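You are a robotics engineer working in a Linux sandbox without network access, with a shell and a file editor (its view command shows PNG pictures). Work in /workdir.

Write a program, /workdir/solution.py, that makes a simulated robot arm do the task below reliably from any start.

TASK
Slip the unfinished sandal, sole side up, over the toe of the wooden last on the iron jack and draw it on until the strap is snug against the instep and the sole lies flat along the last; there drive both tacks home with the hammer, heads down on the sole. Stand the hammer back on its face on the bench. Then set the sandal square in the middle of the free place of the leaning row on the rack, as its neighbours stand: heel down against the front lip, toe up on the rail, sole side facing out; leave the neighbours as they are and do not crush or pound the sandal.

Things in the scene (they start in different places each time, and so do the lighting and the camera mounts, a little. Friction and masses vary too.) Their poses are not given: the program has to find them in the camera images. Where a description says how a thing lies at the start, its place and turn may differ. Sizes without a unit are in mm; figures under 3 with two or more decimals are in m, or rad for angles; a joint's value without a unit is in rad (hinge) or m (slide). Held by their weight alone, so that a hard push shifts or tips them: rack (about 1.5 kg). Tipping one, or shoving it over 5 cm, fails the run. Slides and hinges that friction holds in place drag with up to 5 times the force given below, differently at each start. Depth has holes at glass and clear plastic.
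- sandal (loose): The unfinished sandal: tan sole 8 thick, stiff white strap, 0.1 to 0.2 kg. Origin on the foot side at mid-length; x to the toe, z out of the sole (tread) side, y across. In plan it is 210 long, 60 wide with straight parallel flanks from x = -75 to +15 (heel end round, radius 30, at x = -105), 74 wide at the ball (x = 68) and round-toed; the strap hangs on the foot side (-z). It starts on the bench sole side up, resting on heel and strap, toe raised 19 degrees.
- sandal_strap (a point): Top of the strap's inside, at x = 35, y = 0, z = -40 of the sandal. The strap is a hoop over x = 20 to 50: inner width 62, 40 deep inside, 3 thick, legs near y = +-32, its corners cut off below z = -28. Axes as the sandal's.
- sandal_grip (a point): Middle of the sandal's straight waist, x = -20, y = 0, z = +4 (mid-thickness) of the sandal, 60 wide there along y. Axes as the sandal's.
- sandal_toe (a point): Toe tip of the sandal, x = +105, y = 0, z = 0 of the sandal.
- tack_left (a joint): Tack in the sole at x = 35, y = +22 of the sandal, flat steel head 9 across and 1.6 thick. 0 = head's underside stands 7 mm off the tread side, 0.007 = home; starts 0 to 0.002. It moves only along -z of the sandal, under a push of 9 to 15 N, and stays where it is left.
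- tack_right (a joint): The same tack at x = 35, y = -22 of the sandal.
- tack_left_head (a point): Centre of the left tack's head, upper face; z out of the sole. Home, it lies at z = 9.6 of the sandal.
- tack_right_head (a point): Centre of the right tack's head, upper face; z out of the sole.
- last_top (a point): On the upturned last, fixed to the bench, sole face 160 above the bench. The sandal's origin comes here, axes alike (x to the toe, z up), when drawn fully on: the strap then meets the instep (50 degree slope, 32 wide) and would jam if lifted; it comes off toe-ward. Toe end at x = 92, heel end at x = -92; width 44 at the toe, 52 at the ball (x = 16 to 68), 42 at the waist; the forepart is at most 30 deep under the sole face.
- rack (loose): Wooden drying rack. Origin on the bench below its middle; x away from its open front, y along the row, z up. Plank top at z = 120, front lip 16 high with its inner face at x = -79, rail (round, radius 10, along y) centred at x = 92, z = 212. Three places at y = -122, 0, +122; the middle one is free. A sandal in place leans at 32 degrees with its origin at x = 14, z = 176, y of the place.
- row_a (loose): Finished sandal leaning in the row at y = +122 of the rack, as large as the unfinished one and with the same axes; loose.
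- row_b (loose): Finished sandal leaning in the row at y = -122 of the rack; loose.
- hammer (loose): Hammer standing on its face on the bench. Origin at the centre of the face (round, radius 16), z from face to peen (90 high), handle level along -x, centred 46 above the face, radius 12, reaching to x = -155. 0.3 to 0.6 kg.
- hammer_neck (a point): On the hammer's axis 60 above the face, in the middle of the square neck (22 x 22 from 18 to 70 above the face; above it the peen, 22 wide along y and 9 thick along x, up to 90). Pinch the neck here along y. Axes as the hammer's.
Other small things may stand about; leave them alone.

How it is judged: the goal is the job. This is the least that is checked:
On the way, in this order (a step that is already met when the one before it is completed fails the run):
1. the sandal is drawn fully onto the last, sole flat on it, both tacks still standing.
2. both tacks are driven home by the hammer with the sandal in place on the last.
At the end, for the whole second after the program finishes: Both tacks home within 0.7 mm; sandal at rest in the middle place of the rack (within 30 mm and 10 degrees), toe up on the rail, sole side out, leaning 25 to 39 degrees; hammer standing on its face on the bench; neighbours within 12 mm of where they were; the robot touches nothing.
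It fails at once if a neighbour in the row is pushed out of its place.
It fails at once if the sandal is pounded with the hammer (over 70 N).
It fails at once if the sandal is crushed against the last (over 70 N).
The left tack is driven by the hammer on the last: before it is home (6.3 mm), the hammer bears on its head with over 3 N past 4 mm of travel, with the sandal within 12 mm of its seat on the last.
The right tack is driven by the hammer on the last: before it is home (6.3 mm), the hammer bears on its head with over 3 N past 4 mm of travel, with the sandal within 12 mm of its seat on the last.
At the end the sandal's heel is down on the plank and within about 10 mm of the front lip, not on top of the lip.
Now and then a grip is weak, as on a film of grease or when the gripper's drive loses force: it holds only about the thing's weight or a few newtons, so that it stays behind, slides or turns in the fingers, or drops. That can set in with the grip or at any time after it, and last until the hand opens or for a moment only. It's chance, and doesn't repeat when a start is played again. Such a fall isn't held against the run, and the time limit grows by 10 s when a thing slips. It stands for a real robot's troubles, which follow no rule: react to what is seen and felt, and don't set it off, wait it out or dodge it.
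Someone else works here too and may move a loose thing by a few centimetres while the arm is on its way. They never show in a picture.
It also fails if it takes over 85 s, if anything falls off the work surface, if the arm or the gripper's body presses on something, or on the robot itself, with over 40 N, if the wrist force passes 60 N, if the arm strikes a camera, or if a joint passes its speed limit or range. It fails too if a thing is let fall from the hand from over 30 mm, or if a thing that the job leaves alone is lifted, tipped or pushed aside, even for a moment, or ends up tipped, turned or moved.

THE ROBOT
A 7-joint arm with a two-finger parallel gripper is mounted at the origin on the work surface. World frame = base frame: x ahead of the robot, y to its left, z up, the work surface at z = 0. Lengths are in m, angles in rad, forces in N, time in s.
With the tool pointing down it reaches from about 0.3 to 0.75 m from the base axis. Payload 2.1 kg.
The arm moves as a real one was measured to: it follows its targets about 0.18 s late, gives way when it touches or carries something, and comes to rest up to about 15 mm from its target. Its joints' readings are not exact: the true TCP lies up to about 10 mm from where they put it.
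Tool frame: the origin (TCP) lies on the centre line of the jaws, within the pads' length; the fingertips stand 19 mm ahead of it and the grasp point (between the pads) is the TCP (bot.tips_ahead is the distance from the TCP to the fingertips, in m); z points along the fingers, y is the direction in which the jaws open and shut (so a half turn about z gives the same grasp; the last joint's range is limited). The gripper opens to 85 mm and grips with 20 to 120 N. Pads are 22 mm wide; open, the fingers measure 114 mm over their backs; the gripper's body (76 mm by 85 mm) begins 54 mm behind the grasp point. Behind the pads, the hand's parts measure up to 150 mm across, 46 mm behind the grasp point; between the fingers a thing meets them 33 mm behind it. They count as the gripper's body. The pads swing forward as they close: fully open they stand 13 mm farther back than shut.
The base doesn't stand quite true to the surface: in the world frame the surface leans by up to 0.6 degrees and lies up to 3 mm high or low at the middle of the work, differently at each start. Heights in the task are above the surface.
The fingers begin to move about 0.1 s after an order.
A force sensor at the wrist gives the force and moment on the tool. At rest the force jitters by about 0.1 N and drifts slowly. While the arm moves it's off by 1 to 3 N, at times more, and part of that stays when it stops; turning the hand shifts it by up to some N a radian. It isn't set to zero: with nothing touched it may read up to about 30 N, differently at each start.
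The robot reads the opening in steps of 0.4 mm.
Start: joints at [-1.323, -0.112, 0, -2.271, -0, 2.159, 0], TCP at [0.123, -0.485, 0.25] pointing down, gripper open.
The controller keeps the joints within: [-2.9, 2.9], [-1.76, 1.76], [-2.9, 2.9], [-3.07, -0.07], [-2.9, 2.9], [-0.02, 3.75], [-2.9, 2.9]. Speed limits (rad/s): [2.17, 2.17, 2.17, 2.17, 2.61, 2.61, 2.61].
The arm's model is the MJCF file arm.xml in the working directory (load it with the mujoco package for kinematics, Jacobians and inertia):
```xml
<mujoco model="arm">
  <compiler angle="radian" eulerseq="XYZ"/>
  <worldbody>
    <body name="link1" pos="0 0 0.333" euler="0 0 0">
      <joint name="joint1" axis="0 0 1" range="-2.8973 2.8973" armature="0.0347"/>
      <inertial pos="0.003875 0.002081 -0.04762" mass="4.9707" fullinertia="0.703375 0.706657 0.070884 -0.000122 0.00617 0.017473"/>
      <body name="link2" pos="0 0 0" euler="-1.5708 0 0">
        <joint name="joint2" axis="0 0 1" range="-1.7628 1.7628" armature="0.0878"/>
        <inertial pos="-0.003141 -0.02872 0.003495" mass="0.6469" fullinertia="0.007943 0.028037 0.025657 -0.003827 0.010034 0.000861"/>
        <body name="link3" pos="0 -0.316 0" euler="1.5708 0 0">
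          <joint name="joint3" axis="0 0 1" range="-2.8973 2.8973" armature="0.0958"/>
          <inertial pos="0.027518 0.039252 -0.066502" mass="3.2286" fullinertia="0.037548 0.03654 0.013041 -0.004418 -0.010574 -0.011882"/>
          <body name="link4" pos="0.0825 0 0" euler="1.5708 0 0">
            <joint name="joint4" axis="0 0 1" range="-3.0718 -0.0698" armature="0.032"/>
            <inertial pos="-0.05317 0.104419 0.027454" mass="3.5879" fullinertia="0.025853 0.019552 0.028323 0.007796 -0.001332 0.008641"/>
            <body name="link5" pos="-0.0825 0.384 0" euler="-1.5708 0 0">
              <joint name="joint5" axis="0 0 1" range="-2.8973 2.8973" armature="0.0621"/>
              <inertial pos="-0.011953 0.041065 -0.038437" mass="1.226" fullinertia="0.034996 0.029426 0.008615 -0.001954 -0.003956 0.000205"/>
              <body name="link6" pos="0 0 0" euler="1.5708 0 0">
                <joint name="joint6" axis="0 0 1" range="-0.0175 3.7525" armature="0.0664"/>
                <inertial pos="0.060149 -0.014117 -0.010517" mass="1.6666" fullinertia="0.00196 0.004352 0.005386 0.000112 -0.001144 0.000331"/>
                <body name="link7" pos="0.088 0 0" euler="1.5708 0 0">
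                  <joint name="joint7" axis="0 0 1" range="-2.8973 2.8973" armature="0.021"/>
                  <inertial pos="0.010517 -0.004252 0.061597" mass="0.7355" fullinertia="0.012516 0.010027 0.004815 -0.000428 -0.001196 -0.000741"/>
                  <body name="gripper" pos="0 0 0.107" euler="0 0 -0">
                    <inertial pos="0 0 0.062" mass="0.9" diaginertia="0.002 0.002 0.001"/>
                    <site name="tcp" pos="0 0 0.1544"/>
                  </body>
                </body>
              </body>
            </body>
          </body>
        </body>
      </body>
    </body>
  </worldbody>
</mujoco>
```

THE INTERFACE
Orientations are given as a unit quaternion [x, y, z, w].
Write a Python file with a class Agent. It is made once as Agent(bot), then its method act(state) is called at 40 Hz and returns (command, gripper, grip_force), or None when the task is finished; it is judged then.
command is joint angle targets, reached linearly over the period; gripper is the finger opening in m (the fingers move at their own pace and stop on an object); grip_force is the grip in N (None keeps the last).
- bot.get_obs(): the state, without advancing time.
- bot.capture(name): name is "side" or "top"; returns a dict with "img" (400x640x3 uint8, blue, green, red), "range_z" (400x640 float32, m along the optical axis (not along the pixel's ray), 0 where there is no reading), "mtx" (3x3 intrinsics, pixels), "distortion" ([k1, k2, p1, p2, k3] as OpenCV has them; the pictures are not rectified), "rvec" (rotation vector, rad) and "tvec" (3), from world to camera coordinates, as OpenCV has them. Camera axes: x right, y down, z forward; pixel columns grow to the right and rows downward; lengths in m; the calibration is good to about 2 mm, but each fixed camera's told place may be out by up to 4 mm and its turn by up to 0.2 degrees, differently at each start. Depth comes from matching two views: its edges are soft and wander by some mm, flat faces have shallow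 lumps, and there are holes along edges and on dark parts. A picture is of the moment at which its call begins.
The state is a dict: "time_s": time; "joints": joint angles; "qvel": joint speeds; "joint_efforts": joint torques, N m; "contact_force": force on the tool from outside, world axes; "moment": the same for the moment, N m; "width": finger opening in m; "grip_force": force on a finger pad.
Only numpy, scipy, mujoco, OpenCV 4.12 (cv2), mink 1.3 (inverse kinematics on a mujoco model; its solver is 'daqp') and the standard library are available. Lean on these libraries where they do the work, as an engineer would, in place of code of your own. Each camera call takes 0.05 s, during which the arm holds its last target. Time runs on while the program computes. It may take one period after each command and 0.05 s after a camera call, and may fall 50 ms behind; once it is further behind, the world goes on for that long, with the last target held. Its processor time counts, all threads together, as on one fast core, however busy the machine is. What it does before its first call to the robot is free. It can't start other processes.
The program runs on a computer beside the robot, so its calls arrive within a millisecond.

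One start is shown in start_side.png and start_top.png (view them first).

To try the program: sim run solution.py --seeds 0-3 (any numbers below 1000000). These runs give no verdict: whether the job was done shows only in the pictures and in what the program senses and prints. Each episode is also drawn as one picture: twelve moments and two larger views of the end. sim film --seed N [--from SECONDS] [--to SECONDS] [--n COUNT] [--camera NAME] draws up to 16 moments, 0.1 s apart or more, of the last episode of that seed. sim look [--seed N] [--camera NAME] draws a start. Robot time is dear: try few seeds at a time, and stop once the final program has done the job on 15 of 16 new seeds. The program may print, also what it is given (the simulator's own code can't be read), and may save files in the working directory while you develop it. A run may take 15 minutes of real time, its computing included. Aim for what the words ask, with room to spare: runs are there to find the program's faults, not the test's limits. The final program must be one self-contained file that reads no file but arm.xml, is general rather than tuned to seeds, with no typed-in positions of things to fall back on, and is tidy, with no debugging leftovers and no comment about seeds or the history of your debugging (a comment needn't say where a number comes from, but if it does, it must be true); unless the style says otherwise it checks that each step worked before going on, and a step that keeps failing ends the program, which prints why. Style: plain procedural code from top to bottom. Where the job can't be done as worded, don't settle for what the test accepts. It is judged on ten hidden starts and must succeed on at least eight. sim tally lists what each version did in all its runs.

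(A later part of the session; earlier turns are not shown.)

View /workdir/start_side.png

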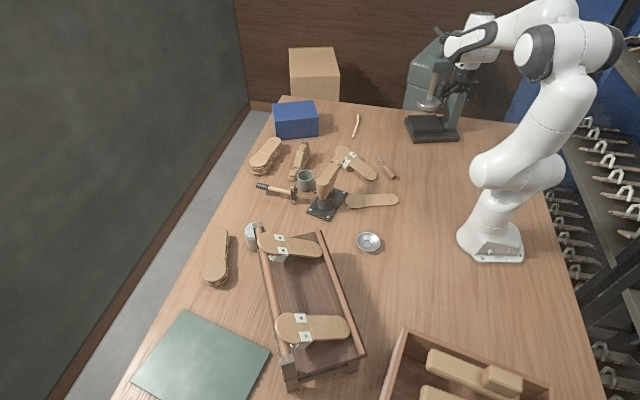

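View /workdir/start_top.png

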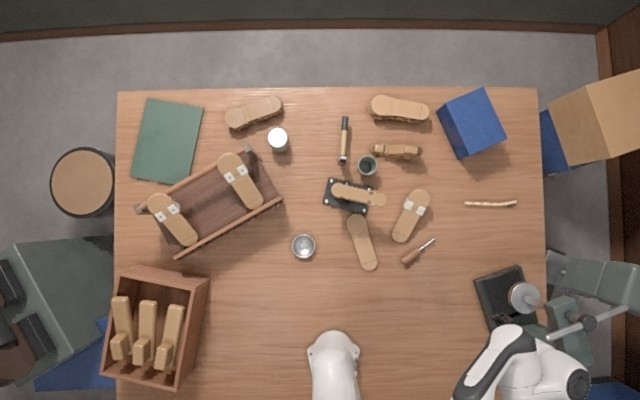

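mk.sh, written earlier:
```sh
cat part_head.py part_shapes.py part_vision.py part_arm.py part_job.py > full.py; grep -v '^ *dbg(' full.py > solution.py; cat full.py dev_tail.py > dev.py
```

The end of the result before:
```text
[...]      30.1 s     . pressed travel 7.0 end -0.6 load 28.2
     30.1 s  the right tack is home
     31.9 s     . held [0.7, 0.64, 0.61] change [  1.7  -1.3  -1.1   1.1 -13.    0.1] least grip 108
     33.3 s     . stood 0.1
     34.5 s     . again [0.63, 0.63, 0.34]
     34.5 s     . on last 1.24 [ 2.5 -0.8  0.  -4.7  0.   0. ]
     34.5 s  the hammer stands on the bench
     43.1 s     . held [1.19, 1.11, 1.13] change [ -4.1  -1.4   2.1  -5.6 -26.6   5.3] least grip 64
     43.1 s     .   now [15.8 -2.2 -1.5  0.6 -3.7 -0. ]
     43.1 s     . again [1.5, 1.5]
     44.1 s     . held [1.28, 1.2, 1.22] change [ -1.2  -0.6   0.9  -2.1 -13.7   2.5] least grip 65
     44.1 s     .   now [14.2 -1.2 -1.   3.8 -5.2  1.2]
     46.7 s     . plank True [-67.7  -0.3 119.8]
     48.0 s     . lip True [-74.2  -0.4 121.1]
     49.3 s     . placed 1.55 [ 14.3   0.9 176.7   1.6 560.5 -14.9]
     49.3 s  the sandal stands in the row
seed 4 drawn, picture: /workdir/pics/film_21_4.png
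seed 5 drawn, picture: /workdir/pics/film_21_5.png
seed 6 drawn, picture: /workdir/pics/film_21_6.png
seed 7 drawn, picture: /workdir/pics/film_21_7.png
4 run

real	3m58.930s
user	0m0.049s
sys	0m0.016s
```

```bash
cd /workdir; cat > v.py <<'E'
from ov import *
r=[]
for L,ts in(('7630',(21.9,24.5,29.4)),('1457',(19.0,19.7,27.5)),('3348',(18.6,21.2)),('1809',(21.8,))):
  T,C,S=load(L)
  for t in ts:
    i=min(range(4,len(C)-1,2),key=lambda i:abs(C[i][2]['time_s']-t))
    V=views(C,i);H=at(C[i]);P=H@inv(HAMMER_GRASP);c=C[i+1];p=apply(P,np.array([-.06,0,.04]))
    a=crop(c,V[1],p,[],h=36,s=4)
    g=np.clip(V[1].warmth*120,0,255).astype(np.uint8);c2=(0,{'img':np.dstack([g]*3)},c[2])
    r.append(np.hstack([a,crop(c2,V[1],p,[],h=36,s=4)]))
sheet(r,3)
E
python v.py; python pl.py 1457 17 28
```

View /workdir/pics/s.png

View /workdir/pics/t.png

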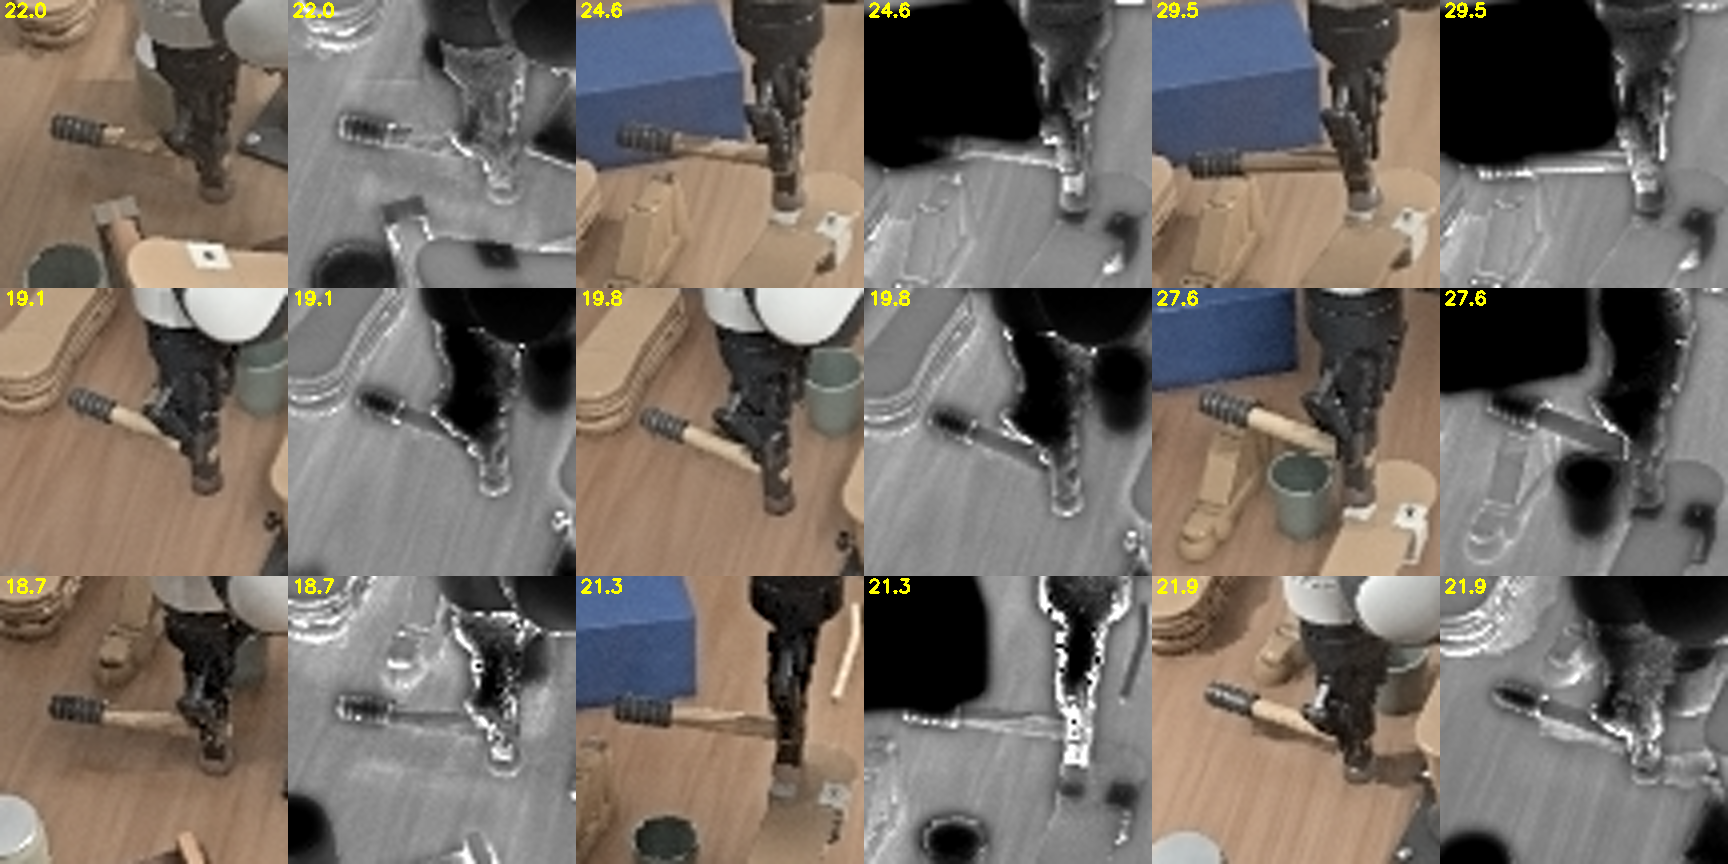

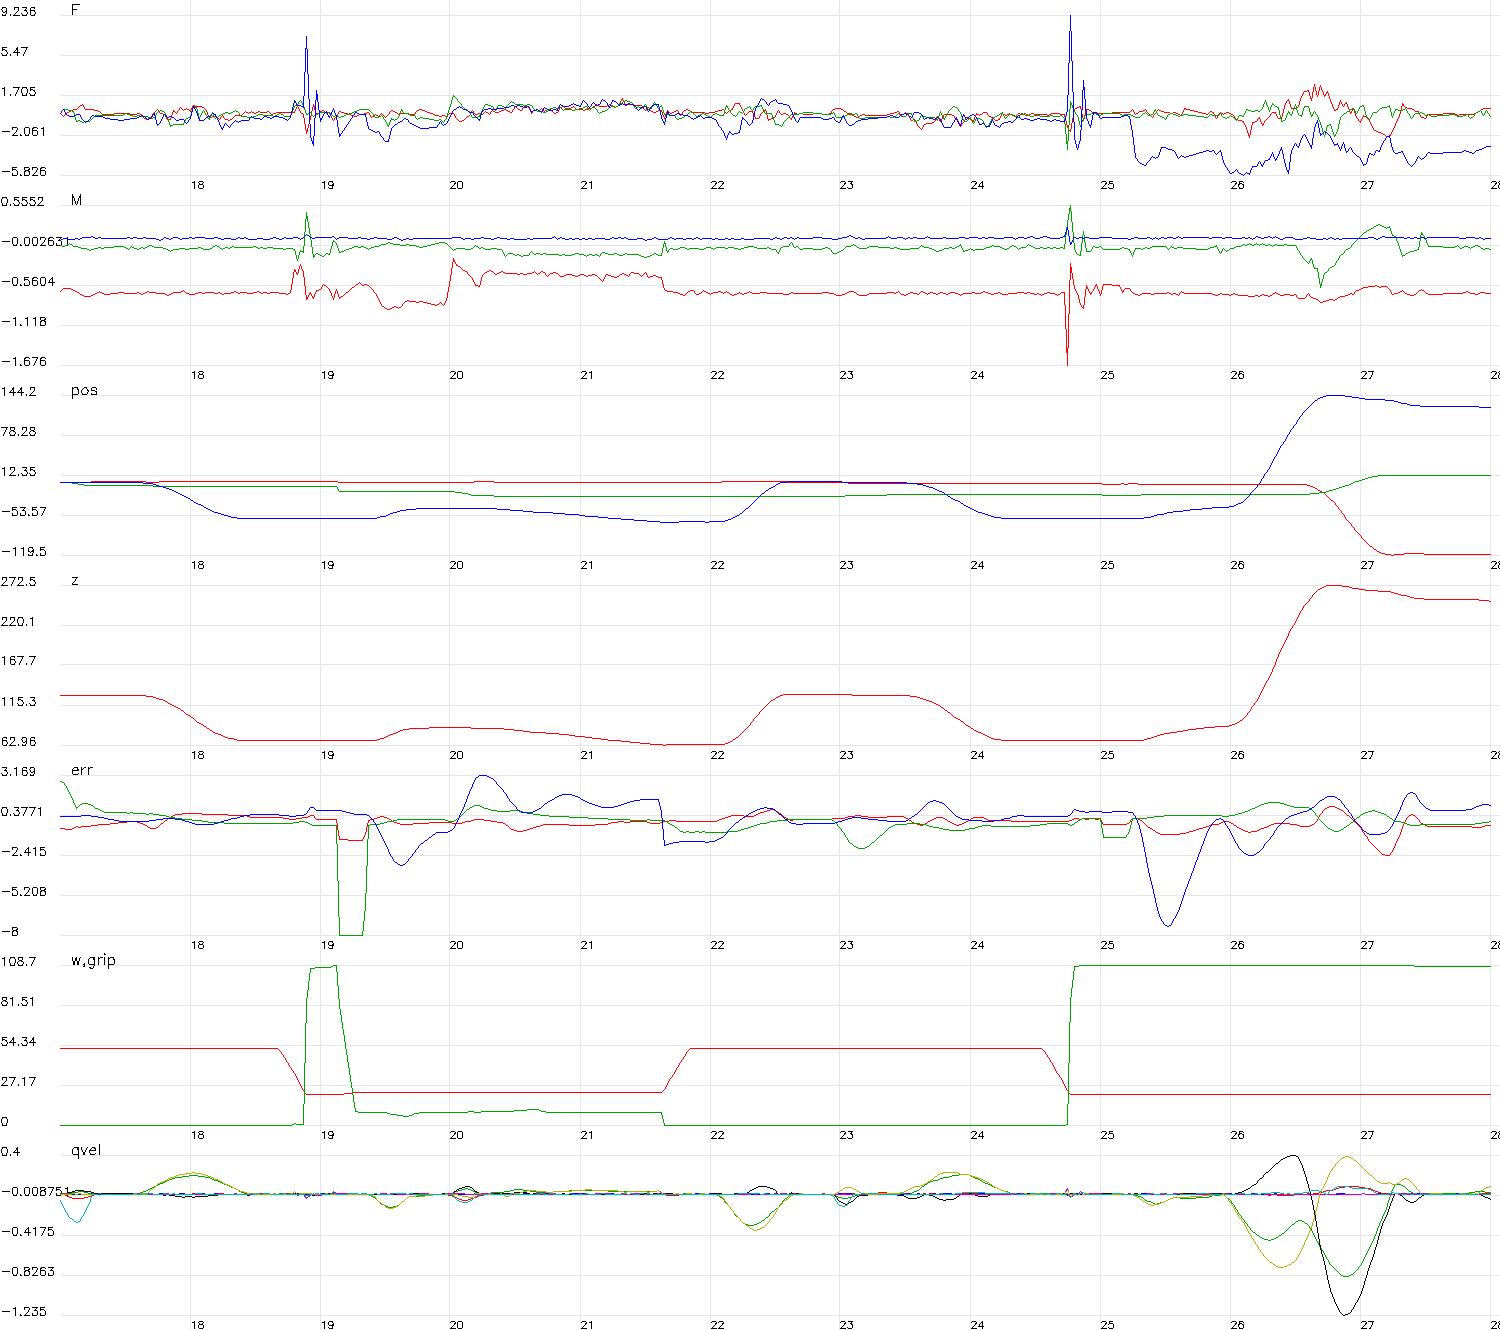

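```bash
cd /workdir; python - <<'E'
from ed import *
between('part_shapes.py','def line(','SANDAL = shape','''def line(a, b, count, outward, polarity=0, radius=0):
    """Edge samples: point, outward normal, direction, polarity (inside lighter 1, darker -1, either 0),
    radius (if not 0, the edge is the outline of a rod round the line) and whether it shows only from outside."""
    a, b = np.array(a) / 1000, np.array(b) / 1000
    points = a + (b - a) * (np.arange(count)[:, None] + 0.5) / count
    return np.c_[points, np.tile([*outward, *(b - a), polarity, radius / 1000, False], (count, 1))]


def arc(centre, radius, first, last, count, polarity=0, underneath=False):
    angle = np.radians(np.linspace(first, last, count))
    normal = np.c_[np.cos(angle), np.sin(angle), np.zeros(count)]
    return np.c_[(centre + normal * radius) / 1000, normal, np.cross(normal, UP),
                 np.tile([polarity, 0, underneath], (count, 1))]


def both_sides(*edges):
    edges = np.vstack(edges)
    return np.vstack([edges, edges * ([1, -1, 1] * 3 + [1, 1, 1])])


def shape(edges, **points):
    """An outline, and points by kind: on a `face`, in the `air` beside it, `grey`, `wood`, `dark` or `pale`."""
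    return SimpleNamespace(edges=edges, points=points)


def assembly(*parts):
    """One shape from several (pose, shape) pairs."""
    edges = [np.c_[apply(T, s.edges[:, :3]), s.edges[:, 3:6] @ T[:3, :3].T, s.edges[:, 6:9] @ T[:3, :3].T,
                   s.edges[:, 9:]] for T, s in parts]
    points = {kind: np.vstack([apply(T, s.points[kind]) for T, s in parts if kind in s.points])
              for kind in SANDAL.points}
    return shape(np.vstack(edges), **points)


''')
between('part_shapes.py','HAMMER = shape','SANDAL_AT_REST','''HAMMER = shape(
    np.vstack([line((-155, -8, 46), (-155, 8, 46), 5, (-1, 0, 0), -1),
               line((-106, -7, 50), (-106, 7, 50), 5, (1, 0, 0), -1),
               line((-12, -7, 50), (-12, 7, 50), 2, (-1, 0, 0), -1),
               line((0, 0, 20), (0, 0, 40), 4, (1, 0, 0), -1, radius=12),
               line((0, 0, 20), (0, 0, 32), 3, (-1, 0, 0), -1, radius=12),
               arc((0, 0, 1), 16, 0, 345, 24, -1, underneath=True),
               both_sides(line((-151, 0, 46), (-110, 0, 46), 10, (0, 1, 0), -1, radius=12),
                          line((-100, 0, 46), (-25, 0, 46), 4, (0, 1, 0), 1, radius=9))]),
    face=np.vstack([grid((-145, -125, -105, -85, -65, -45, -25), (0,), (52,)), grid((-3, 3), (0,), (80,))]),
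    air=np.vstack([grid((-140, -95, -50, 0), (-28, 28), (46,)), grid((-175, 35), (0,), (46,))]),
    dark=np.vstack([grid((-148, -136, -124, -112), (-4, 4), (46,)), grid((0,), (0,), (15, 25, 35, 45))]),
    pale=np.vstack([grid((-98, -85, -70, -167), (0,), (46,)), grid((-140, -120), (-26, 26), (46,)),
                    grid((-26, 26), (0,), (12,))]))

''')
ed('part_vision.py',"    T = np.eye(4)\n    T[:3, :3], T[:3, 3] = turn(shot","    light = (blue + green) / 2\n    T = np.eye(4)\n    T[:3, :3], T[:3, 3] = turn(shot",
"light=(blue + green) / 2, depth=depth.astype(np.float32),","depth=depth.astype(np.float32), light=light, shade=light / (cv2.blur(light, (21, 21)) + 1),",
'''    kinds = [k for k in ("face", "air", "grey", "wood") if len(getattr(thing, k))]\n''','',
'''    for kind in kinds:
        points = getattr(thing, kind).astype''','''    for kind, points in thing.points.items():
        points = points.astype''',
'''            else:
                vote = np.clip((pixel(view.warmth, u, v) - 0.55) * (3 if kind == "wood" else -3), -1, 1)
''','''            elif kind in ("wood", "grey"):
                vote = np.clip((pixel(view.warmth, u, v) - 0.55) * (3 if kind == "wood" else -3), -1, 1)
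            else:
                vote = np.clip((pixel(view.shade, u, v) - 0.85) * (5 if kind == "pale" else -5), -1, 1)
''','(2 if kind == "face" else 1)','(2 if kind == chief else 1)',
"    score = np.zeros(len(poses))\n",'    score = np.zeros(len(poses))\n    chief = "dark" if "dark" in thing.points else "face"\n',
"len(kinds) + 1","len(thing.points) + 1",
"shape(None, thing.face[::3], thing.air[::2], thing.grey[::3], thing.wood[::3])","shape(None, **{kind: points[::3] for kind, points in thing.points.items()})",
"apply(T, thing.face)",'apply(T, thing.points["face"])',
"    hidden = np.zeros(len(u), bool)\n","    sight = points - inv(view.T)[:3, 3]\n    hidden = (thing.edges[:, 11] > 0) & (np.sum(sight * normals, axis=1) > 0)\n")
ed('part_job.py',"    r.levels[\"side\"] = r.last @ inv(seen) @ r.levels[\"side\"]\n","    r.levels[\"side\"] = r.last @ inv(seen) @ r.levels[\"side\"]\n    side.T = side.T @ seen @ inv(r.last)\n    r.hammer = fit([top, side], HAMMER, r.hammer, STANDING)\n")
E
sh mk.sh; cat > sv.py <<'E'
import pickle,sys,glob
from ov import *
np.set_printoptions(precision=1,suppress=True,linewidth=200)
class Bot(B):
    def __init__(s,c): s.c=c;s.n={'top':0,'side':0}
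    def capture(s,n): s.n[n]+=1;return s.c[s.n[n]-1][n]
def surveyed(C):
    c=[{'top':C[k][1],'side':C[k+2][1]} for k in(0,1)];r=make_robot(Bot(c));survey(r);return r
if __name__=='__main__':
  for L in sys.argv[1:]:
    T,C,S=load(L);r=surveyed(C);V=[make_view([C[k][1]],r.levels[C[k][0]]) for k in(0,2)];h0=r.hammer
    print(L,'survey %.2f'%search_bench(V[:1],HAMMER,pose(),.075)[1],[coordinates(inv(h0)@fit([v],HAMMER,h0,STANDING))[[0,1,3]]*1e3 for v in V])
    ref=None
    for i in range(4,len(C)-1,2):
        V=views(C,i);H=at(C[i]);w=C[i][2]['width'];t=C[i][2]['time_s']
        if .045<w<.055:
            st=[h0,search_near(V,HAMMER,shifted(h0,(.025,-.03,0))@pose(yaw=.2),.06,.35)[0],search_near(V,HAMMER,h0@HAMMER_TIPPED,.06,.35)[0]];P=[fit(V,HAMMER,x,STANDING) for x in st]
            print('  %.1f hover'%t,[(coordinates(inv(h0)@x)[[0,1,3]]*1e3) for x in P[:2]],['%.2f'%evidence(V,HAMMER,x) for x in P]);ref=None
        elif w<.03:
            if ref is None:
                P=fit(V,HAMMER,fit(V,HAMMER,upright(H@inv(HAMMER_GRASP)),STANDING),STANDING);ref=inv(H)@P;b0=C[i][3];print('  %.1f pinch'%t,coordinates(inv(h0)@P)[[0,1,3]]*1e3,coordinates(ref)*1e3)
            else:
                R.base=b0;R.held=ref;now,sl,tu=see_held(R,V,HAMMER);print('  %.1f held z=%.0f'%(t,H[2,3]*1e3),coordinates(now@inv(ref))*1e3,'%.2f'%evidence(V,HAMMER,hand(R)@now),int(C[i][2]['grip_force']))
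E
OMP_NUM_THREADS=1 python sv.py 7630 1457 3348 1809 252 3053 3378
```

```text
7630 survey 0.80 [array([-1.5,  1.3,  5.8]), array([ 1.1, -1.9, -4.2])]
  20.2 hover [array([ 0.9, -1.9,  0.1]), array([ 0.8, -1.9,  0.9])] ['0.69', '0.69', '0.39']
  22.0 pinch [-0.5  0.2 20.6] [  -2.5    1.2  -68.7 3136.1    0.3    0.3]
  22.6 held z=79 [ 1.8 -2.4 -5.1 -2.  16.9  0.4] 0.69 108
  24.6 held z=261 [ 2.8 -0.  -3.  -0.   3.4  0. ] 0.82 107
  29.5 held z=253 [  18.7    5.     3.1    7.5 -241.6    0.6] 0.91 107
  31.5 held z=111 [  12.5    2.     3.8    8.4 -234.8    0.7] 1.07 108
  33.1 hover [array([ 0.1,  2.7, -1.4]), array([ -0.6,   3.9, 129.2])] ['0.20', '0.51', '0.90']
  34.1 hover [array([ 0.3,  6. , 57.2]), array([-11.9,   5.8, 387.4])] ['0.13', '0.42', '0.62']
  35.9 pinch [  2.8   2.2 205.5] [   0.9    6.8  -72.9 3167.6 -238.7    4.5]
  36.8 held z=81 [  13.1   -6.6  -14.7   -2.4 -121.1    0.8] 0.70 107
  39.6 hover [array([ 10.7,  -2.2, -12.8]), array([ 10.7,  -1.6, 161.2])] ['0.19', '0.65', '0.44']
  40.2 hover [array([ 11. ,  -2.3, -15.4]), array([ 10.8,  -1.7, 159.6])] ['0.20', '0.69', '0.43']
  42.0 pinch [ 10.1  -1.6 161.1] [  -0.4    4.6  -68.6 3103.7    0.3   -0.2]
  42.7 held z=79 [ 0.5 -1.  -2.1 -0.1  5.7  0.2] 0.73 108
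  44.6 held z=254 [ 2.8 -0.8 -4.4  0.5 -6.3  0.3] 0.87 108
  48.1 held z=254 [ 2.8 -0.7 -2.7 -0.8 -7.   0.1] 0.82 109
  52.4 held z=109 [  1.1  -1.3  -1.6   0.3 -12.1  -0.1] 0.74 108
  55.5 hover [array([ -1.6,  -9.5, -64.3]), array([ 14.1,  -5.4, 133.2])] ['-0.09', '0.62', '0.37']
1457 survey 0.68 [array([0.8, 0.2, 4.6]), array([-2.2,  1.1,  5.4])]
  16.8 hover [array([-1.7,  1.2,  4.9]), array([-2.2,  1.2,  5.2])] ['0.64', '0.67', '0.26']
  17.4 hover [array([-2.1,  1.3,  6.6]), array([-2.2,  1.2,  5.5])] ['0.65', '0.65', '0.28']
  19.1 pinch [-1.3  8.1 23.2] [   -2.4    -3.2   -68.7 -3149.5     0.5    -0.9]
  19.8 held z=85 [ -0.4   0.7 -15.1   0.2  -3.5   0.2] 0.67 8
  22.7 hover [array([-5.2, 15.1, 22.4]), array([-5.6, 15.1, 22.1])] ['0.65', '0.64', '0.32']
  23.2 hover [array([-4.7, 14.8, 17.7]), array([-4.8, 15. , 19.6])] ['0.60', '0.60', '0.33']
  25.0 pinch [-3.6 12.8 27.1] [  -1.4    4.8  -68.6 3127.1    0.1    0. ]
  25.6 held z=81 [-1.2  0.8  2.3 -0.6 -3.   0.2] 0.59 108
  27.6 held z=254 [ 0.3  1.1  1.8 -0.2 -9.2  0.1] 0.74 107
  31.0 held z=254 [-0.8  1.2  2.7 -0.2 -9.9  0.3] 0.79 107
  35.2 held z=109 [  0.4   0.6   0.8  -0.1 -11.4   0.3] 0.51 107
  37.8 hover [array([-3.8, 12.9, 20.1]), array([-4.2, 13.1, 21.8])] ['0.62', '0.62', '0.25']
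3348 survey 0.69 [array([-0.4,  1. ,  1.5]), array([-0. , -0.5, 13.9])]
  16.9 hover [array([-0.7, -0.8,  5.9]), array([-0.5, -0.7,  5.7])] ['0.63', '0.63', '0.31']
  18.7 pinch [-0.6 -1.3 -1.1] [  -1.     2.3  -68.7 3119.9    0.3   -0.1]
  19.4 held z=80 [ 0.2 -0.6 -4.2 -0.2 26.6  0.2] 0.71 109
  21.3 held z=255 [  1.   -0.7  -1.9   1.5 -12.6   0.2] 0.83 109
  25.0 held z=252 [-0.  -0.4 -2.3  0.7  1.5  0.4] 0.93 109
  29.2 held z=107 [  0.1  -1.9  -1.    0.4 -22.2   0.2] 0.79 108
  31.7 hover [array([-0.4, -1.5, -4.5]), array([-0.2, -1.7, -5.7])] ['0.71', '0.73', '0.36']
1809 survey 0.83 [array([-0.6,  0. , -3. ]), array([ 0.6, -0.4,  1.1])]
  20.1 hover [array([ 0.7, -0.1,  3.1]), array([ 0.6, -0.2,  2. ])] ['0.59', '0.59', '0.29']
  21.9 pinch [-0.1  3.7 38.9] [   -0.1    -0.9   -68.7 -3129.7     0.3     0.1]
  22.5 held z=81 [  3.5   0.2   4.5  -1.  -30.9  -0.1] 0.60 108
  24.3 held z=254 [  1.7   0.3   0.3  -0.8 -19.    0. ] 0.77 107
  27.7 held z=254 [ 0.6 -0.2  0.3  1.3 -7.6  0.2] 0.65 107
  31.9 held z=109 [ 0.9 -1.  -1.4  1.9 -5.5  0. ] 0.60 107
  34.5 hover [array([ 0.5,  3.8, 69.9]), array([ 0.6,  3.9, 71.5])] ['0.66', '0.66', '0.21']
252 survey 0.68 [array([-0. , -1. , -6.5]), array([-0. ,  0.9,  4.6])]
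  20.1 hover [array([-0. ,  0.5,  3.2]), array([-0.1,  0.4,  2.4])] ['0.84', '0.85', '0.29']
  22.2 pinch [-0.1 15.4 83.6] [    0.4   -13.2   -79.2 -3076.6    -2.8     1.8]
  24.2 held z=254 [-1.7  4.3  5.1 -3.8 35.8  0.4] 0.80 107
  27.6 held z=254 [-1.8  4.1  5.9 -3.5 26.8  0.3] 0.73 107
  31.9 held z=109 [-1.9  2.5  2.8 -0.9 43.3  0. ] 0.86 107
  34.5 hover [array([-1. ,  3.8, 36.6]), array([-1.1,  3.8, 36.7])] ['0.84', '0.84', '0.26']
3053 survey 0.76 [array([0.7, 0.4, 6.5]), array([-0.5, -0.4, -8.1])]
  19.8 hover [array([-0.4, -0.4, -5.5]), array([-0.4, -0.5, -5.8])] ['0.76', '0.76', '0.27']
  21.9 pinch [-0.1 14.3 82.4] [    0.8   -13.7   -77.8 -3064.3    -5.1     1.4]
  23.8 held z=254 [-0.5  5.   4.4 -1.5 18.2 -0.2] 0.79 106
  27.6 held z=254 [-0.7  5.3  4.8 -3.5 19.   0.1] 0.93 106
  32.0 held z=109 [-2.3  2.5  1.7 -1.1 35.4  0.1] 0.88 106
  34.6 hover [array([-0.1,  2.8,  2.2]), array([-0.2,  2.8,  2.5])] ['0.80', '0.79', '0.21']
3378 survey 0.56 [array([-0.5, -0.9, -2.8]), array([0.3, 1.7, 4.9])]
  19.1 hover [array([ 0. ,  1.8, 12.9]), array([ 0. ,  1.7, 12.3])] ['0.82', '0.82', '0.34']
  19.6 hover [array([ 0.1,  1.6, 12.2]), array([ 0. ,  1.6, 11.9])] ['0.81', '0.81', '0.38']
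  21.8 pinch [-0.1 14.7 95.9] [    1.5   -13.6   -78.5 -3059.7    -4.4     2.4]
  23.7 held z=255 [-0.1  1.5 -3.4 -4.1  1.7  0.2] 0.68 108
  27.7 held z=254 [-0.1  1.9 -2.8 -7.8  0.   0.7] 0.70 108
  32.6 held z=109 [-2.1  0.6 -5.1 -4.  23.9  0.6] 0.89 108
  34.9 hover [array([3.5, 1.5, 3.3]), array([3.5, 1.5, 3.3])] ['0.91', '0.91', '0.45']
```

```bash
cd /workdir; python - <<'E'
from ed import *
ed('part_job.py','''    r.hammer = find([top], HAMMER, pose(), 0.075, "hammer")\n''','',
"    r.hammer = fit([top, side], HAMMER, r.hammer, STANDING)\n",'''    r.hammer = find([top, side], HAMMER, pose(), 0.075, "hammer")\n''',
"    if score < 0.5:\n        raise Failed(f\"the {name}","    dbg(f'{name} {score:.2f}')\n    if score < 0.35:\n        raise Failed(f\"the {name}",
"0.018 * UP) @ inv(r.held))","0.024 * UP) @ inv(r.held))",
"turned > 0.045 or np.linalg.norm(slide) > 0.006:","turned > 0.06 or np.linalg.norm(slide) > 0.009:",
"turned > 0.2 or slide[2] < -0.011","turned > 0.16 or slide[2] < -0.013",
"    if score < 0.4:\n        raise Failed(\"the hammer","    if score < 0.35:\n        raise Failed(\"the hammer")
between('part_job.py','def press_tack','def stand_hammer','''def press_tack(r, home, pressed_before):
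    """Push the hammer's face down to a hard stop. True if that has left the tack home, at the height `home`."""
    zero, heights, loads = force(r, 4)[2], [], []
    limit = 28
    for n in range(220):
        yield from tick(r, shifted(r.goal, -0.022 * DT * min((n + 1) / 6, 1) * UP), VERTICAL)
        heights.append((hand(r) @ r.held)[2, 3] - home)
        loads.append(force(r)[2] - zero)
        travel = heights[np.argmax(np.array(loads) > 4)] - heights[-1]
        if loads[-1] > limit and heights[-1] > 0.003 and travel < 0.004:
            limit = 45
        if loads[-1] > limit or heights[-1] < -0.025:
            break
    dbg(f"pressed travel {travel*1000:.1f} end {heights[-1]*1000:.1f} load {loads[-1]:.1f} grip {r.state['grip_force']:.0f}")
    stopped = loads[-1] > limit
    if stopped and (heights[-1] < -0.008 or grip_is_weak(r)):
        # It has slid up between the pads. Clamped between the palm and the sole, it can be gripped afresh.
        say(r, "the hammer slid in the fingers")
        ease_off(r, -0.008 * UP)
        yield from fingers(r, 0.034, soft=VERTICAL)
        yield from pinch(r, HAMMER_WIDTH, 110, "hammer")
        halt(r)
        r.held = shifted(r.held, -heights[-1] * UP)
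        return False
    halt(r)
    if stopped and (travel > 0.004 or pressed_before and abs(heights[-1]) < 0.003):
        r.held = shifted(r.held, -heights[-1] * UP)
        return True
    return False


def hammer_tacks(r, standing, pressed):
    """Drive the tacks at the y of the sandal listed in `standing`, striking each off as it goes home."""
    rise = 0.205
    for _ in range(5):
        tack = apply(r.sandal, np.array([0.035, standing[0], 0.0096]))
        above = pose(*(tack + 0.016 * UP), yaw=yaw_of(r.hammer))
        lifted = shifted(r.goal, (rise - (r.goal @ r.held)[2, 3]) * UP)
        yield from move(r, lifted, shifted(above, 0.012 * UP) @ inv(r.held), above @ inv(r.held))
        yield from check_hammer(r)
        if max(gap(r.goal @ r.held, above)) > 0.003:
            yield from move(r, above @ inv(r.held))
            yield from hold(r, 0.15)
        pressed.append(standing[0])
        if (yield from press_tack(r, tack[2], pressed.count(standing[0]) > 1)):
            say(r, f"the {'left' if standing.pop(0) > 0 else 'right'} tack is home")
        if not standing:
            return
        rise = 0.192
    raise Failed("a tack won't go home")


''')
ed('part_job.py',"ease_off(r, -0.008 * UP)","halt(r, -0.008 * UP)","    standing = [0.021, -0.021]\n","    standing, pressed = [0.021, -0.021], []\n","hammer_tacks(r, standing)\n","hammer_tacks(r, standing, pressed)\n",
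'''            x, y, _, yaw, _, _ = coordinates(inv(r.last) @ r.sandal)
            if x < 0.005 and abs(y) < 0.0045 and abs(yaw) < 0.06:
''','''            if is_seated(r):
''','def put_on_last(r):','''def is_seated(r):
    x, y, _, yaw, _, _ = coordinates(inv(r.last) @ r.sandal)
    return x < 0.006 and abs(y) < 0.0045 and abs(yaw) < 0.06


def put_on_last(r):''',
'''            return say(r, "the hammer stands on the bench")
''','''            return say(r, "the hammer stands on the bench")
        if standing and not is_seated(r):
            say(r, "the sandal has shifted on the last")
            yield from put_on_last(r)
''')
ed('part_arm.py','''def halt(r):
    """Make the place where the hand is now the goal."""
    aim(r, shifted(r.goal, hand(r)[:3, 3] - r.goal[:3, 3]))''','''def halt(r, beyond=0.0):
    """Make the place where the hand is now, or one a step `beyond` it, the goal."""
    aim(r, shifted(r.goal, hand(r)[:3, 3] + beyond - r.goal[:3, 3]))''')
ed('ov.py','from solution import *','from solution import *')
E
sh mk.sh; time sim run dev.py --seeds 10-17 > o1.txt; grep -vE 'now|again|drawn|touch|plank|lip ' o1.txt
```

```text
seed 10: ran (9.92 s, 0.14 s of it while the program computed)
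  peaks (forces smoothed over 0.04 s; joint_speed as a share of its limit): {'wrist_N': 3.06, 'joint_speed': 0.6}
  printed:
    log 2188
      0.0 s     . sandal 0.89
      0.0 s     . last 0.78
      0.0 s     . rack 0.88
      0.0 s     . hammer 0.47
      5.2 s  the fingers closed to 7 mm, not on the sandal
      8.5 s     . recover {'bench': np.float64(0.5377919363089388), 'last': np.float64(0.47644826366005566), 'rack': np.float64(-0.05900180377052233)}
      8.5 s  stopped: the sandal does not lie sole side up anywhere within reach
seed 11: ran (63.28 s, 0.17 s of it while the program computed)
  peaks (forces smoothed over 0.04 s; joint_speed as a share of its limit): {'wrist_N': 26.07, 'joint_speed': 0.82}
  printed:
    log 5048
      0.0 s     . sandal 0.84
      0.0 s     . last 0.86
      0.0 s     . rack 0.82
      0.0 s     . hammer 0.64
      4.5 s     . pinched [20.  -1.  -1.5  1.9 -1.1  0.2]
      5.3 s     . held [1.21, 1.14, 1.14] change [ -0.5  -0.1  -1.1  -1.8 -11.1   0. ] least grip 64
      7.2 s     . held [0.81, 0.75, 0.75] change [ 3.9 -5.7  0.4 -2.7  9.9  0.3] least grip 64
     12.7 s     . snug True [ 0.3  0.4 -0.7 -0.8  0.2  0.7]
     15.1 s     . on last 1.60 [ 1.4 -1.1 -0.  11.5 -0.   0. ]
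     15.1 s  the sandal is on the last
     16.1 s     . hammer moved 6.6 48
     16.1 s  the hammer has been moved
     16.6 s     . hammer moved 4.0 29
     18.4 s     . pinched [  -2.6    5.3  -68.7 3078.1    0.4    0.7]
     19.1 s     . held [0.26, 0.39, 0.23] change [   8.2    1.9   -2.4    3.2 -148.1    0.3] least grip 64
     21.0 s     . held [0.71, 0.66, 0.65] change [  2.2  -3.1   0.9  -0.  -24.4   0.4] least grip 105
     23.5 s     . pressed travel 8.2 end -2.5 load 28.2 grip 109
     23.5 s  the left tack is home
     24.6 s     . held [0.67, 0.58, 0.59] change [  1.4  -1.3   0.5   0.7 -21.6   0.1] least grip 105
     26.9 s     . pressed travel 6.7 end -0.0 load 28.2 grip 109
     26.9 s  the right tack is home
     28.9 s     . held [0.61, 0.54, 0.47] change [  2.1  -2.6   3.1   0.1 -74.5   0.4] least grip 105
     30.2 s     . stood 6.0
     31.4 s     . on last 0.80 [ 1.4 -0.8 -0.  18.2  0.   0. ]
     32.5 s     . hammer moved 0.8 7
     34.3 s     . pinched [    0.9    -4.2   -68.3 -3119.9     0.5     4.7]
     35.1 s     . held [0.71, 0.65, 0.62] change [ -0.8  -5.3   7.2  -0.4 -92.8  -0.1] least grip 105
     35.6 s     . stood 11.1
     36.9 s     . on last 1.06 [ 1.5 -0.6 -0.  19.   0.  -0. ]
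     37.8 s     . hammer moved 5.2 42
     39.6 s     . pinched [  -4.8    9.3  -69.9 3071.4    0.9  -17.2]
     40.4 s     . held [0.6, 0.66, 0.56] change [  9.7  -2.3   9.7  -1.7 -93.9   0.4] least grip 107
     41.0 s     . stood 12.7
     42.2 s     . on last 1.08 [ 1.6 -0.4 -0.  16.8  0.  -0. ]
     43.1 s     . hammer moved 1.4 5
     44.9 s     . pinched [  -5.6    1.2  -70.3 3110.8    0.5   -7.5]
     45.7 s     . held [0.72, 0.65, 0.63] change [ 2.6 -0.9 -2.  -0.8 20.4  0.2] least grip 106
     46.8 s     . stood 0.7
     48.0 s     . on last 1.53 [ 1.5 -0.7 -0.  17.8  0.   0. ]
     48.0 s  the hammer stands on the bench
     56.0 s     . held [0.47, 0.68, 0.94] change [-15.3  -7.3   6.9 -32.  -87.2   0.9] least grip 64
     57.0 s     . held [1.23, 1.18, 1.19] change [ 2.9 -4.4  0.8 28.8 70.7  1.5] least grip 65
     61.9 s     . placed 1.54 [ 14.4  -0.9 176.   12.1 561.7 -20.6]
     61.9 s  the sandal stands in the row
seed 12: ran (46.48 s, 0.28 s of it while the program computed)
  peaks (forces smoothed over 0.04 s; joint_speed as a share of its limit): {'wrist_N': 24.95, 'joint_speed': 0.75}
  printed:
    log 2690
      0.0 s     . sandal 0.90
      0.0 s     . last 0.89
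      0.0 s     . rack 0.91
      0.0 s     . hammer 0.70
      4.7 s     . pinched [20.1 -1.8 -1.6 13.7 -1.1  4.2]
      5.5 s     . held [0.86, 0.81, 0.8] change [  -0.5    0.    -0.  6278.8   -7.5   -0.2] least grip 64
      7.2 s     . held [0.79, 0.68, 0.73] change [ 1.3 -3.   0.3 -1.6  1.3  0. ] least grip 64
     12.5 s     . snug True [ 0.9  0.   1.2 -1.   0.3  0.8]
     15.1 s     . on last 1.08 [ 1.6 -0.5 -0.   4.7 -0.   0. ]
     15.1 s  the sandal is on the last
     16.1 s     . hammer moved 0.5 2
     17.9 s     . pinched [   0.5    6.9  -68.8 3086.1    0.6   -0.3]
     18.6 s     . held [1.04, 0.95, 0.98] change [  0.9  -0.7   1.3   1.3 -15.7   0. ] least grip 64
     20.4 s     . held [0.93, 0.81, 0.87] change [  1.8  -0.1   0.1   2.2 -14.9   0.2] least grip 108
     22.8 s     . pressed travel 7.1 end -0.9 load 28.5 grip 111
     22.8 s  the left tack is home
     23.9 s     . held [0.86, 0.8, 0.78] change [ 1.5 -0.1 -1.5  2.6 -9.3  0.1] least grip 108
     26.3 s     . pressed travel 7.8 end 0.0 load 28.3 grip 111
     26.3 s  the right tack is home
     28.1 s     . held [0.95, 0.9, 0.91] change [  0.8  -0.8  -1.2   1.2 -14.6   0.1] least grip 108
     29.6 s     . stood 0.9
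     30.8 s     . on last 1.04 [ 1.8 -0.5 -0.   6.  -0.   0. ]
     30.8 s  the hammer stands on the bench
     38.9 s     . held [1.3, 1.24, 1.22] change [ -7.1  -4.3   1.3 -16.5  -3.    3.1] least grip 65
     39.9 s     . held [1.31, 1.24, 1.26] change [-0.7 -0.6  1.1  4.9 -2.4  3.9] least grip 65
     45.1 s     . placed 1.59 [ 13.8   0.9 176.1  -2.9 552.9  -7.1]
     45.1 s  the sandal stands in the row
seed 13: ran (50.91 s, 0.23 s of it while the program computed)
  peaks (forces smoothed over 0.04 s; joint_speed as a share of its limit): {'wrist_N': 25.31, 'joint_speed': 0.79}; upsets: ['sandal was moved 32 mm at 1.9 s']
  printed:
    log 1661
      0.0 s     . sandal 0.91
      0.0 s     . last 0.77
      0.0 s     . rack 0.89
      0.0 s     . hammer 0.52
      3.1 s  the sandal has been moved
      5.7 s     . pinched [ 22.1   8.8  -2.5 -94.8   0.6 -31.3]
      7.0 s     . pinched [19.4 -0.5 -1.4 -7.  -1.3 -2.4]
      7.8 s     . held [1.32, 1.26, 1.27] change [ 0.3  0.9 -0.1  1.7  4.5 -2.8] least grip 0
     10.6 s     . held [0.77, 0.72, 0.72] change [ 7.8 -6.9 -3.8 19.5  6.3 -0.1] least grip 64
     16.1 s     . snug True [ 0.5  0.6 -3.2 -0.4  0.2  1.4]
     19.1 s     . on last 1.49 [ 1.5 -0.2  0.   0.6  0.   0. ]
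     19.1 s  the sandal is on the last
     20.1 s     . hammer moved 0.1 1
     21.9 s     . pinched [   -0.5    -4.2   -68.8 -3131.7     0.6     0.1]
     22.5 s     . held [0.86, 0.53, 0.55] change [ 0.7 -0.5  1.3  0.7 -5.  -0. ] least grip 64
     24.4 s     . held [0.84, 0.75, 0.78] change [  2.3   1.7   0.    1.6 -13.4   0.1] least grip 107
     26.9 s     . pressed travel 6.2 end -0.8 load 28.1 grip 110
     26.9 s  the left tack is home
     27.9 s     . held [0.83, 0.78, 0.77] change [ 2.4  1.7 -1.3 -0.1 -8.5 -0.1] least grip 107
     30.3 s     . pressed travel 7.8 end 0.0 load 28.4 grip 110
     30.3 s  the right tack is home
     32.2 s     . held [0.91, 0.84, 0.85] change [  1.2  -0.2  -0.1   0.6 -18.    0. ] least grip 107
     33.6 s     . stood 0.8
     34.8 s     . on last 1.48 [ 1.4 -0.2  0.  -2.   0.   0. ]
     34.8 s  the hammer stands on the bench
     43.5 s     . held [1.24, 1.19, 1.19] change [ -6.8  -7.6   1.8   6.8 -19.8   0.8] least grip 65
     44.5 s     . held [1.23, 1.15, 1.18] change [ 1.5 -1.4  1.  -2.6  9.3  1. ] least grip 65
     49.5 s     . placed 1.57 [ 14.1  -1.1 176.4  -0.1 569.2 -23.8]
     49.5 s  the sandal stands in the row
seed 14: ran (47.76 s, 0.38 s of it while the program computed)
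  peaks (forces smoothed over 0.04 s; joint_speed as a share of its limit): {'wrist_N': 24.51, 'joint_speed': 0.83}
  printed:
    log 4173
      0.0 s     . sandal 0.85
      0.0 s     . last 0.85
      0.0 s     . rack 0.89
      0.0 s     . hammer 0.76
      5.1 s     . pinched [19.5  0.8 -1.7 -8.8 -1.1 -3. ]
      6.2 s     . held [1.17, 1.11, 1.11] change [ -0.7   1.3   0.8   2.6 -12.1  -1.6] least grip 64
      8.1 s     . held [0.85, 0.79, 0.79] change [  2.8  -5.8  -0.1   2.5 -12.6  -0.2] least grip 65
     13.5 s     . snug True [ 0.1  0.5  0.3 -0.1  1.1  0.4]
     15.9 s     . on last 1.68 [ 1.  -0.8  0.  -1.9  0.  -0. ]
     15.9 s  the sandal is on the last
     16.9 s     . hammer moved 0.5 1
     18.7 s     . pinched [   0.4    1.   -68.6 3132.5    0.3    0.4]
     19.4 s     . held [0.8, 0.71, 0.73] change [-0.9  0.2 -0.   1.4 16.6  0. ] least grip 65
     21.4 s     . held [0.64, 0.6, 0.6] change [ 2.1  1.6 -0.2  2.2 -9.6 -0.2] least grip 109
     23.8 s     . pressed travel 7.8 end -1.0 load 28.3 grip 112
     23.8 s  the left tack is home
     24.9 s     . held [0.8, 0.89, 0.74] change [  6.3  -0.7  -3.7   2.  -90.   -0.1] least grip 109
     27.9 s     . pressed travel 8.0 end -2.9 load 28.4 grip 112
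     27.9 s  the right tack is home
     29.9 s     . held [1.08, 1.02, 1.0] change [-6.9  0.2 -0.4  1.2 86.5  0. ] least grip 108
     31.4 s     . stood 0.5
     32.6 s     . on last 1.66 [ 1.1 -0.6  0.  -4.7  0.  -0. ]
     32.6 s  the hammer stands on the bench
     40.4 s     . held [1.18, 1.12, 1.09] change [-6.6 -4.4  0.5  4.4 -4.3  2.6] least grip 65
     41.4 s     . held [1.28, 1.22, 1.22] change [ -0.9   0.2   1.6 -15.7 -16.5   4.9] least grip 65
     46.4 s     . placed 1.57 [ 13.9  -0.3 176.   -3.6 553.9  -3.9]
     46.4 s  the sandal stands in the row
seed 15: ran (49.09 s, 0.24 s of it while the program computed)
  peaks (forces smoothed over 0.04 s; joint_speed as a share of its limit): {'wrist_N': 24.1, 'joint_speed': 0.79}
  printed:
    log 1450
      0.0 s     . sandal 0.87
      0.0 s     . last 0.75
      0.0 s     . rack 0.91
      0.0 s     . hammer 0.70
      4.7 s     . pinched [ 21.5   6.9  -2.3 -75.5   0.3 -24.8]
      6.0 s     . pinched [ 19.5   0.1  -1.3 -12.2  -1.3  -3.3]
      6.8 s     . held [1.16, 1.11, 1.1] change [  0.9   2.4   2.  -13.8  -3.8   0.5] least grip 0
      9.6 s     . held [0.78, 0.72, 0.72] change [ 5.5 -7.7 -3.9 17.5 -9.6 -0.1] least grip 64
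     15.2 s     . snug True [ 0.2  0.1 -0.9 -1.6 -0.1  0.1]
     17.6 s     . on last 1.60 [ 2.6 -0.9  0.  -6.4  0.   0. ]
     17.6 s  the sandal is on the last
     18.6 s     . hammer moved 1.5 5
     20.4 s     . pinched [   -0.4    -2.9   -68.7 -3147.3     0.6    -0.4]
     21.1 s     . held [0.81, 0.72, 0.76] change [-0.2  0.   0.3  0.8  8.1  0.1] least grip 64
     23.0 s     . held [0.71, 0.68, 0.68] change [ 2.   2.3  0.   2.9  2.6 -0.5] least grip 108
     25.5 s     . pressed travel 6.8 end -0.9 load 28.4 grip 111
     25.5 s  the left tack is home
     26.5 s     . held [0.91, 0.88, 0.86] change [ 2.5  2.3 -0.1  1.4 -5.1  0.1] least grip 108
     28.9 s     . pressed travel 7.0 end -0.0 load 28.2 grip 111
     28.9 s  the right tack is home
     30.9 s     . held [0.73, 0.67, 0.68] change [-0.2  0.2  0.4  1.6 -2.4 -0.1] least grip 108
     32.4 s     . stood 1.1
     33.6 s     . on last 1.55 [ 2.6 -0.9  0.  -9.7  0.  -0. ]
     33.6 s  the hammer stands on the bench
     41.5 s     . held [1.21, 1.15, 1.15] change [ -7.4  -4.5   1.9 -24.3 -18.4   3.9] least grip 64
     42.5 s     . held [1.31, 1.25, 1.25] change [ -1.1  -1.    1.4   4.4 -17.1   2.9] least grip 64
     47.7 s     . placed 1.60 [ 13.8   1.2 175.8  -2.1 553.7  -3.5]
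     47.7 s  the sandal stands in the row
seed 16: ran (10.44 s, 0.22 s of it while the program computed)
  peaks (forces smoothed over 0.04 s; joint_speed as a share of its limit): {'wrist_N': 16.57, 'joint_speed': 0.45}; upsets: ['sandal was moved 20 mm at 2.0 s']
  printed:
    log 3718
      0.0 s     . sandal 0.89
      0.0 s     . last 0.74
      0.0 s     . rack 0.88
      0.0 s     . hammer 0.71
      3.2 s  the sandal has been moved
      4.7 s  a finger came down on something
      5.9 s  a finger came down on something
      7.2 s  a finger came down on something
      8.5 s  a finger came down on something
      9.1 s  stopped: the fingers can't be brought round the sandal
seed 17: ran (47.81 s, 0.21 s of it while the program computed)
  peaks (forces smoothed over 0.04 s; joint_speed as a share of its limit): {'wrist_N': 24.02, 'joint_speed': 0.92}
  printed:
    log 8438
      0.0 s     . sandal 0.89
      0.0 s     . last 0.74
      0.0 s     . rack 0.87
      0.0 s     . hammer 0.63
      4.6 s     . pinched [20.1 -0.9 -1.6  5.  -1.1  1.2]
      5.4 s     . held [1.18, 1.13, 1.12] change [-0.7 -0.1 -1.3  6.6 11.7 -2.1] least grip 64
      7.3 s     . held [0.8, 0.74, 0.74] change [ 3.4 -7.5 -1.   7.7 -2.6  0.3] least grip 64
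     12.8 s     . snug True [-0.4  0.7 -0.9 -0.4  0.4  1.1]
     15.6 s     . on last 1.40 [ 0.9 -0.7 -0.   2.5  0.   0. ]
     15.6 s  the sandal is on the last
     16.6 s     . hammer moved 0.9 5
     18.4 s     . pinched [  -0.2    1.9  -68.6 3119.8    0.3   -0.2]
     19.0 s     . held [0.85, 0.78, 0.79] change [ 1.7 -0.9 -0.5 -0.1 -8.5  0.3] least grip 64
     20.9 s     . held [0.67, 0.6, 0.63] change [  2.5   1.4  -0.5   1.7 -11.2   0.1] least grip 108
     23.4 s     . pressed travel 9.2 end -2.6 load 28.2 grip 110
     23.4 s  the left tack is home
     24.5 s     . held [0.73, 0.66, 0.67] change [  2.7   1.   -1.6   1.5 -11.    0.1] least grip 73
     26.9 s     . pressed travel 6.3 end -0.1 load 28.2 grip 110
     26.9 s  the right tack is home
     28.8 s     . held [0.92, 0.85, 0.85] change [  2.   -1.   -2.3   0.5 -21.3   0.3] least grip 108
     30.3 s     . stood 1.0
     31.5 s     . on last 1.37 [ 0.6 -0.8 -0.   0.9  0.   0. ]
     31.5 s  the hammer stands on the bench
     40.0 s     . held [1.29, 1.24, 1.24] change [ -7.5  -5.6   0.5   9.4 -19.2   2.7] least grip 65
     41.0 s     . held [1.27, 1.21, 1.19] change [ -1.    0.    1.7  -8.7 -18.6   4.6] least grip 65
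     46.4 s     . placed 1.61 [ 13.4   1.8 173.3  -5.8 551.4  -5. ]
     46.4 s  the sandal stands in the row
8 run

real	6m54.646s
user	0m0.026s
sys	0m0.022s
```

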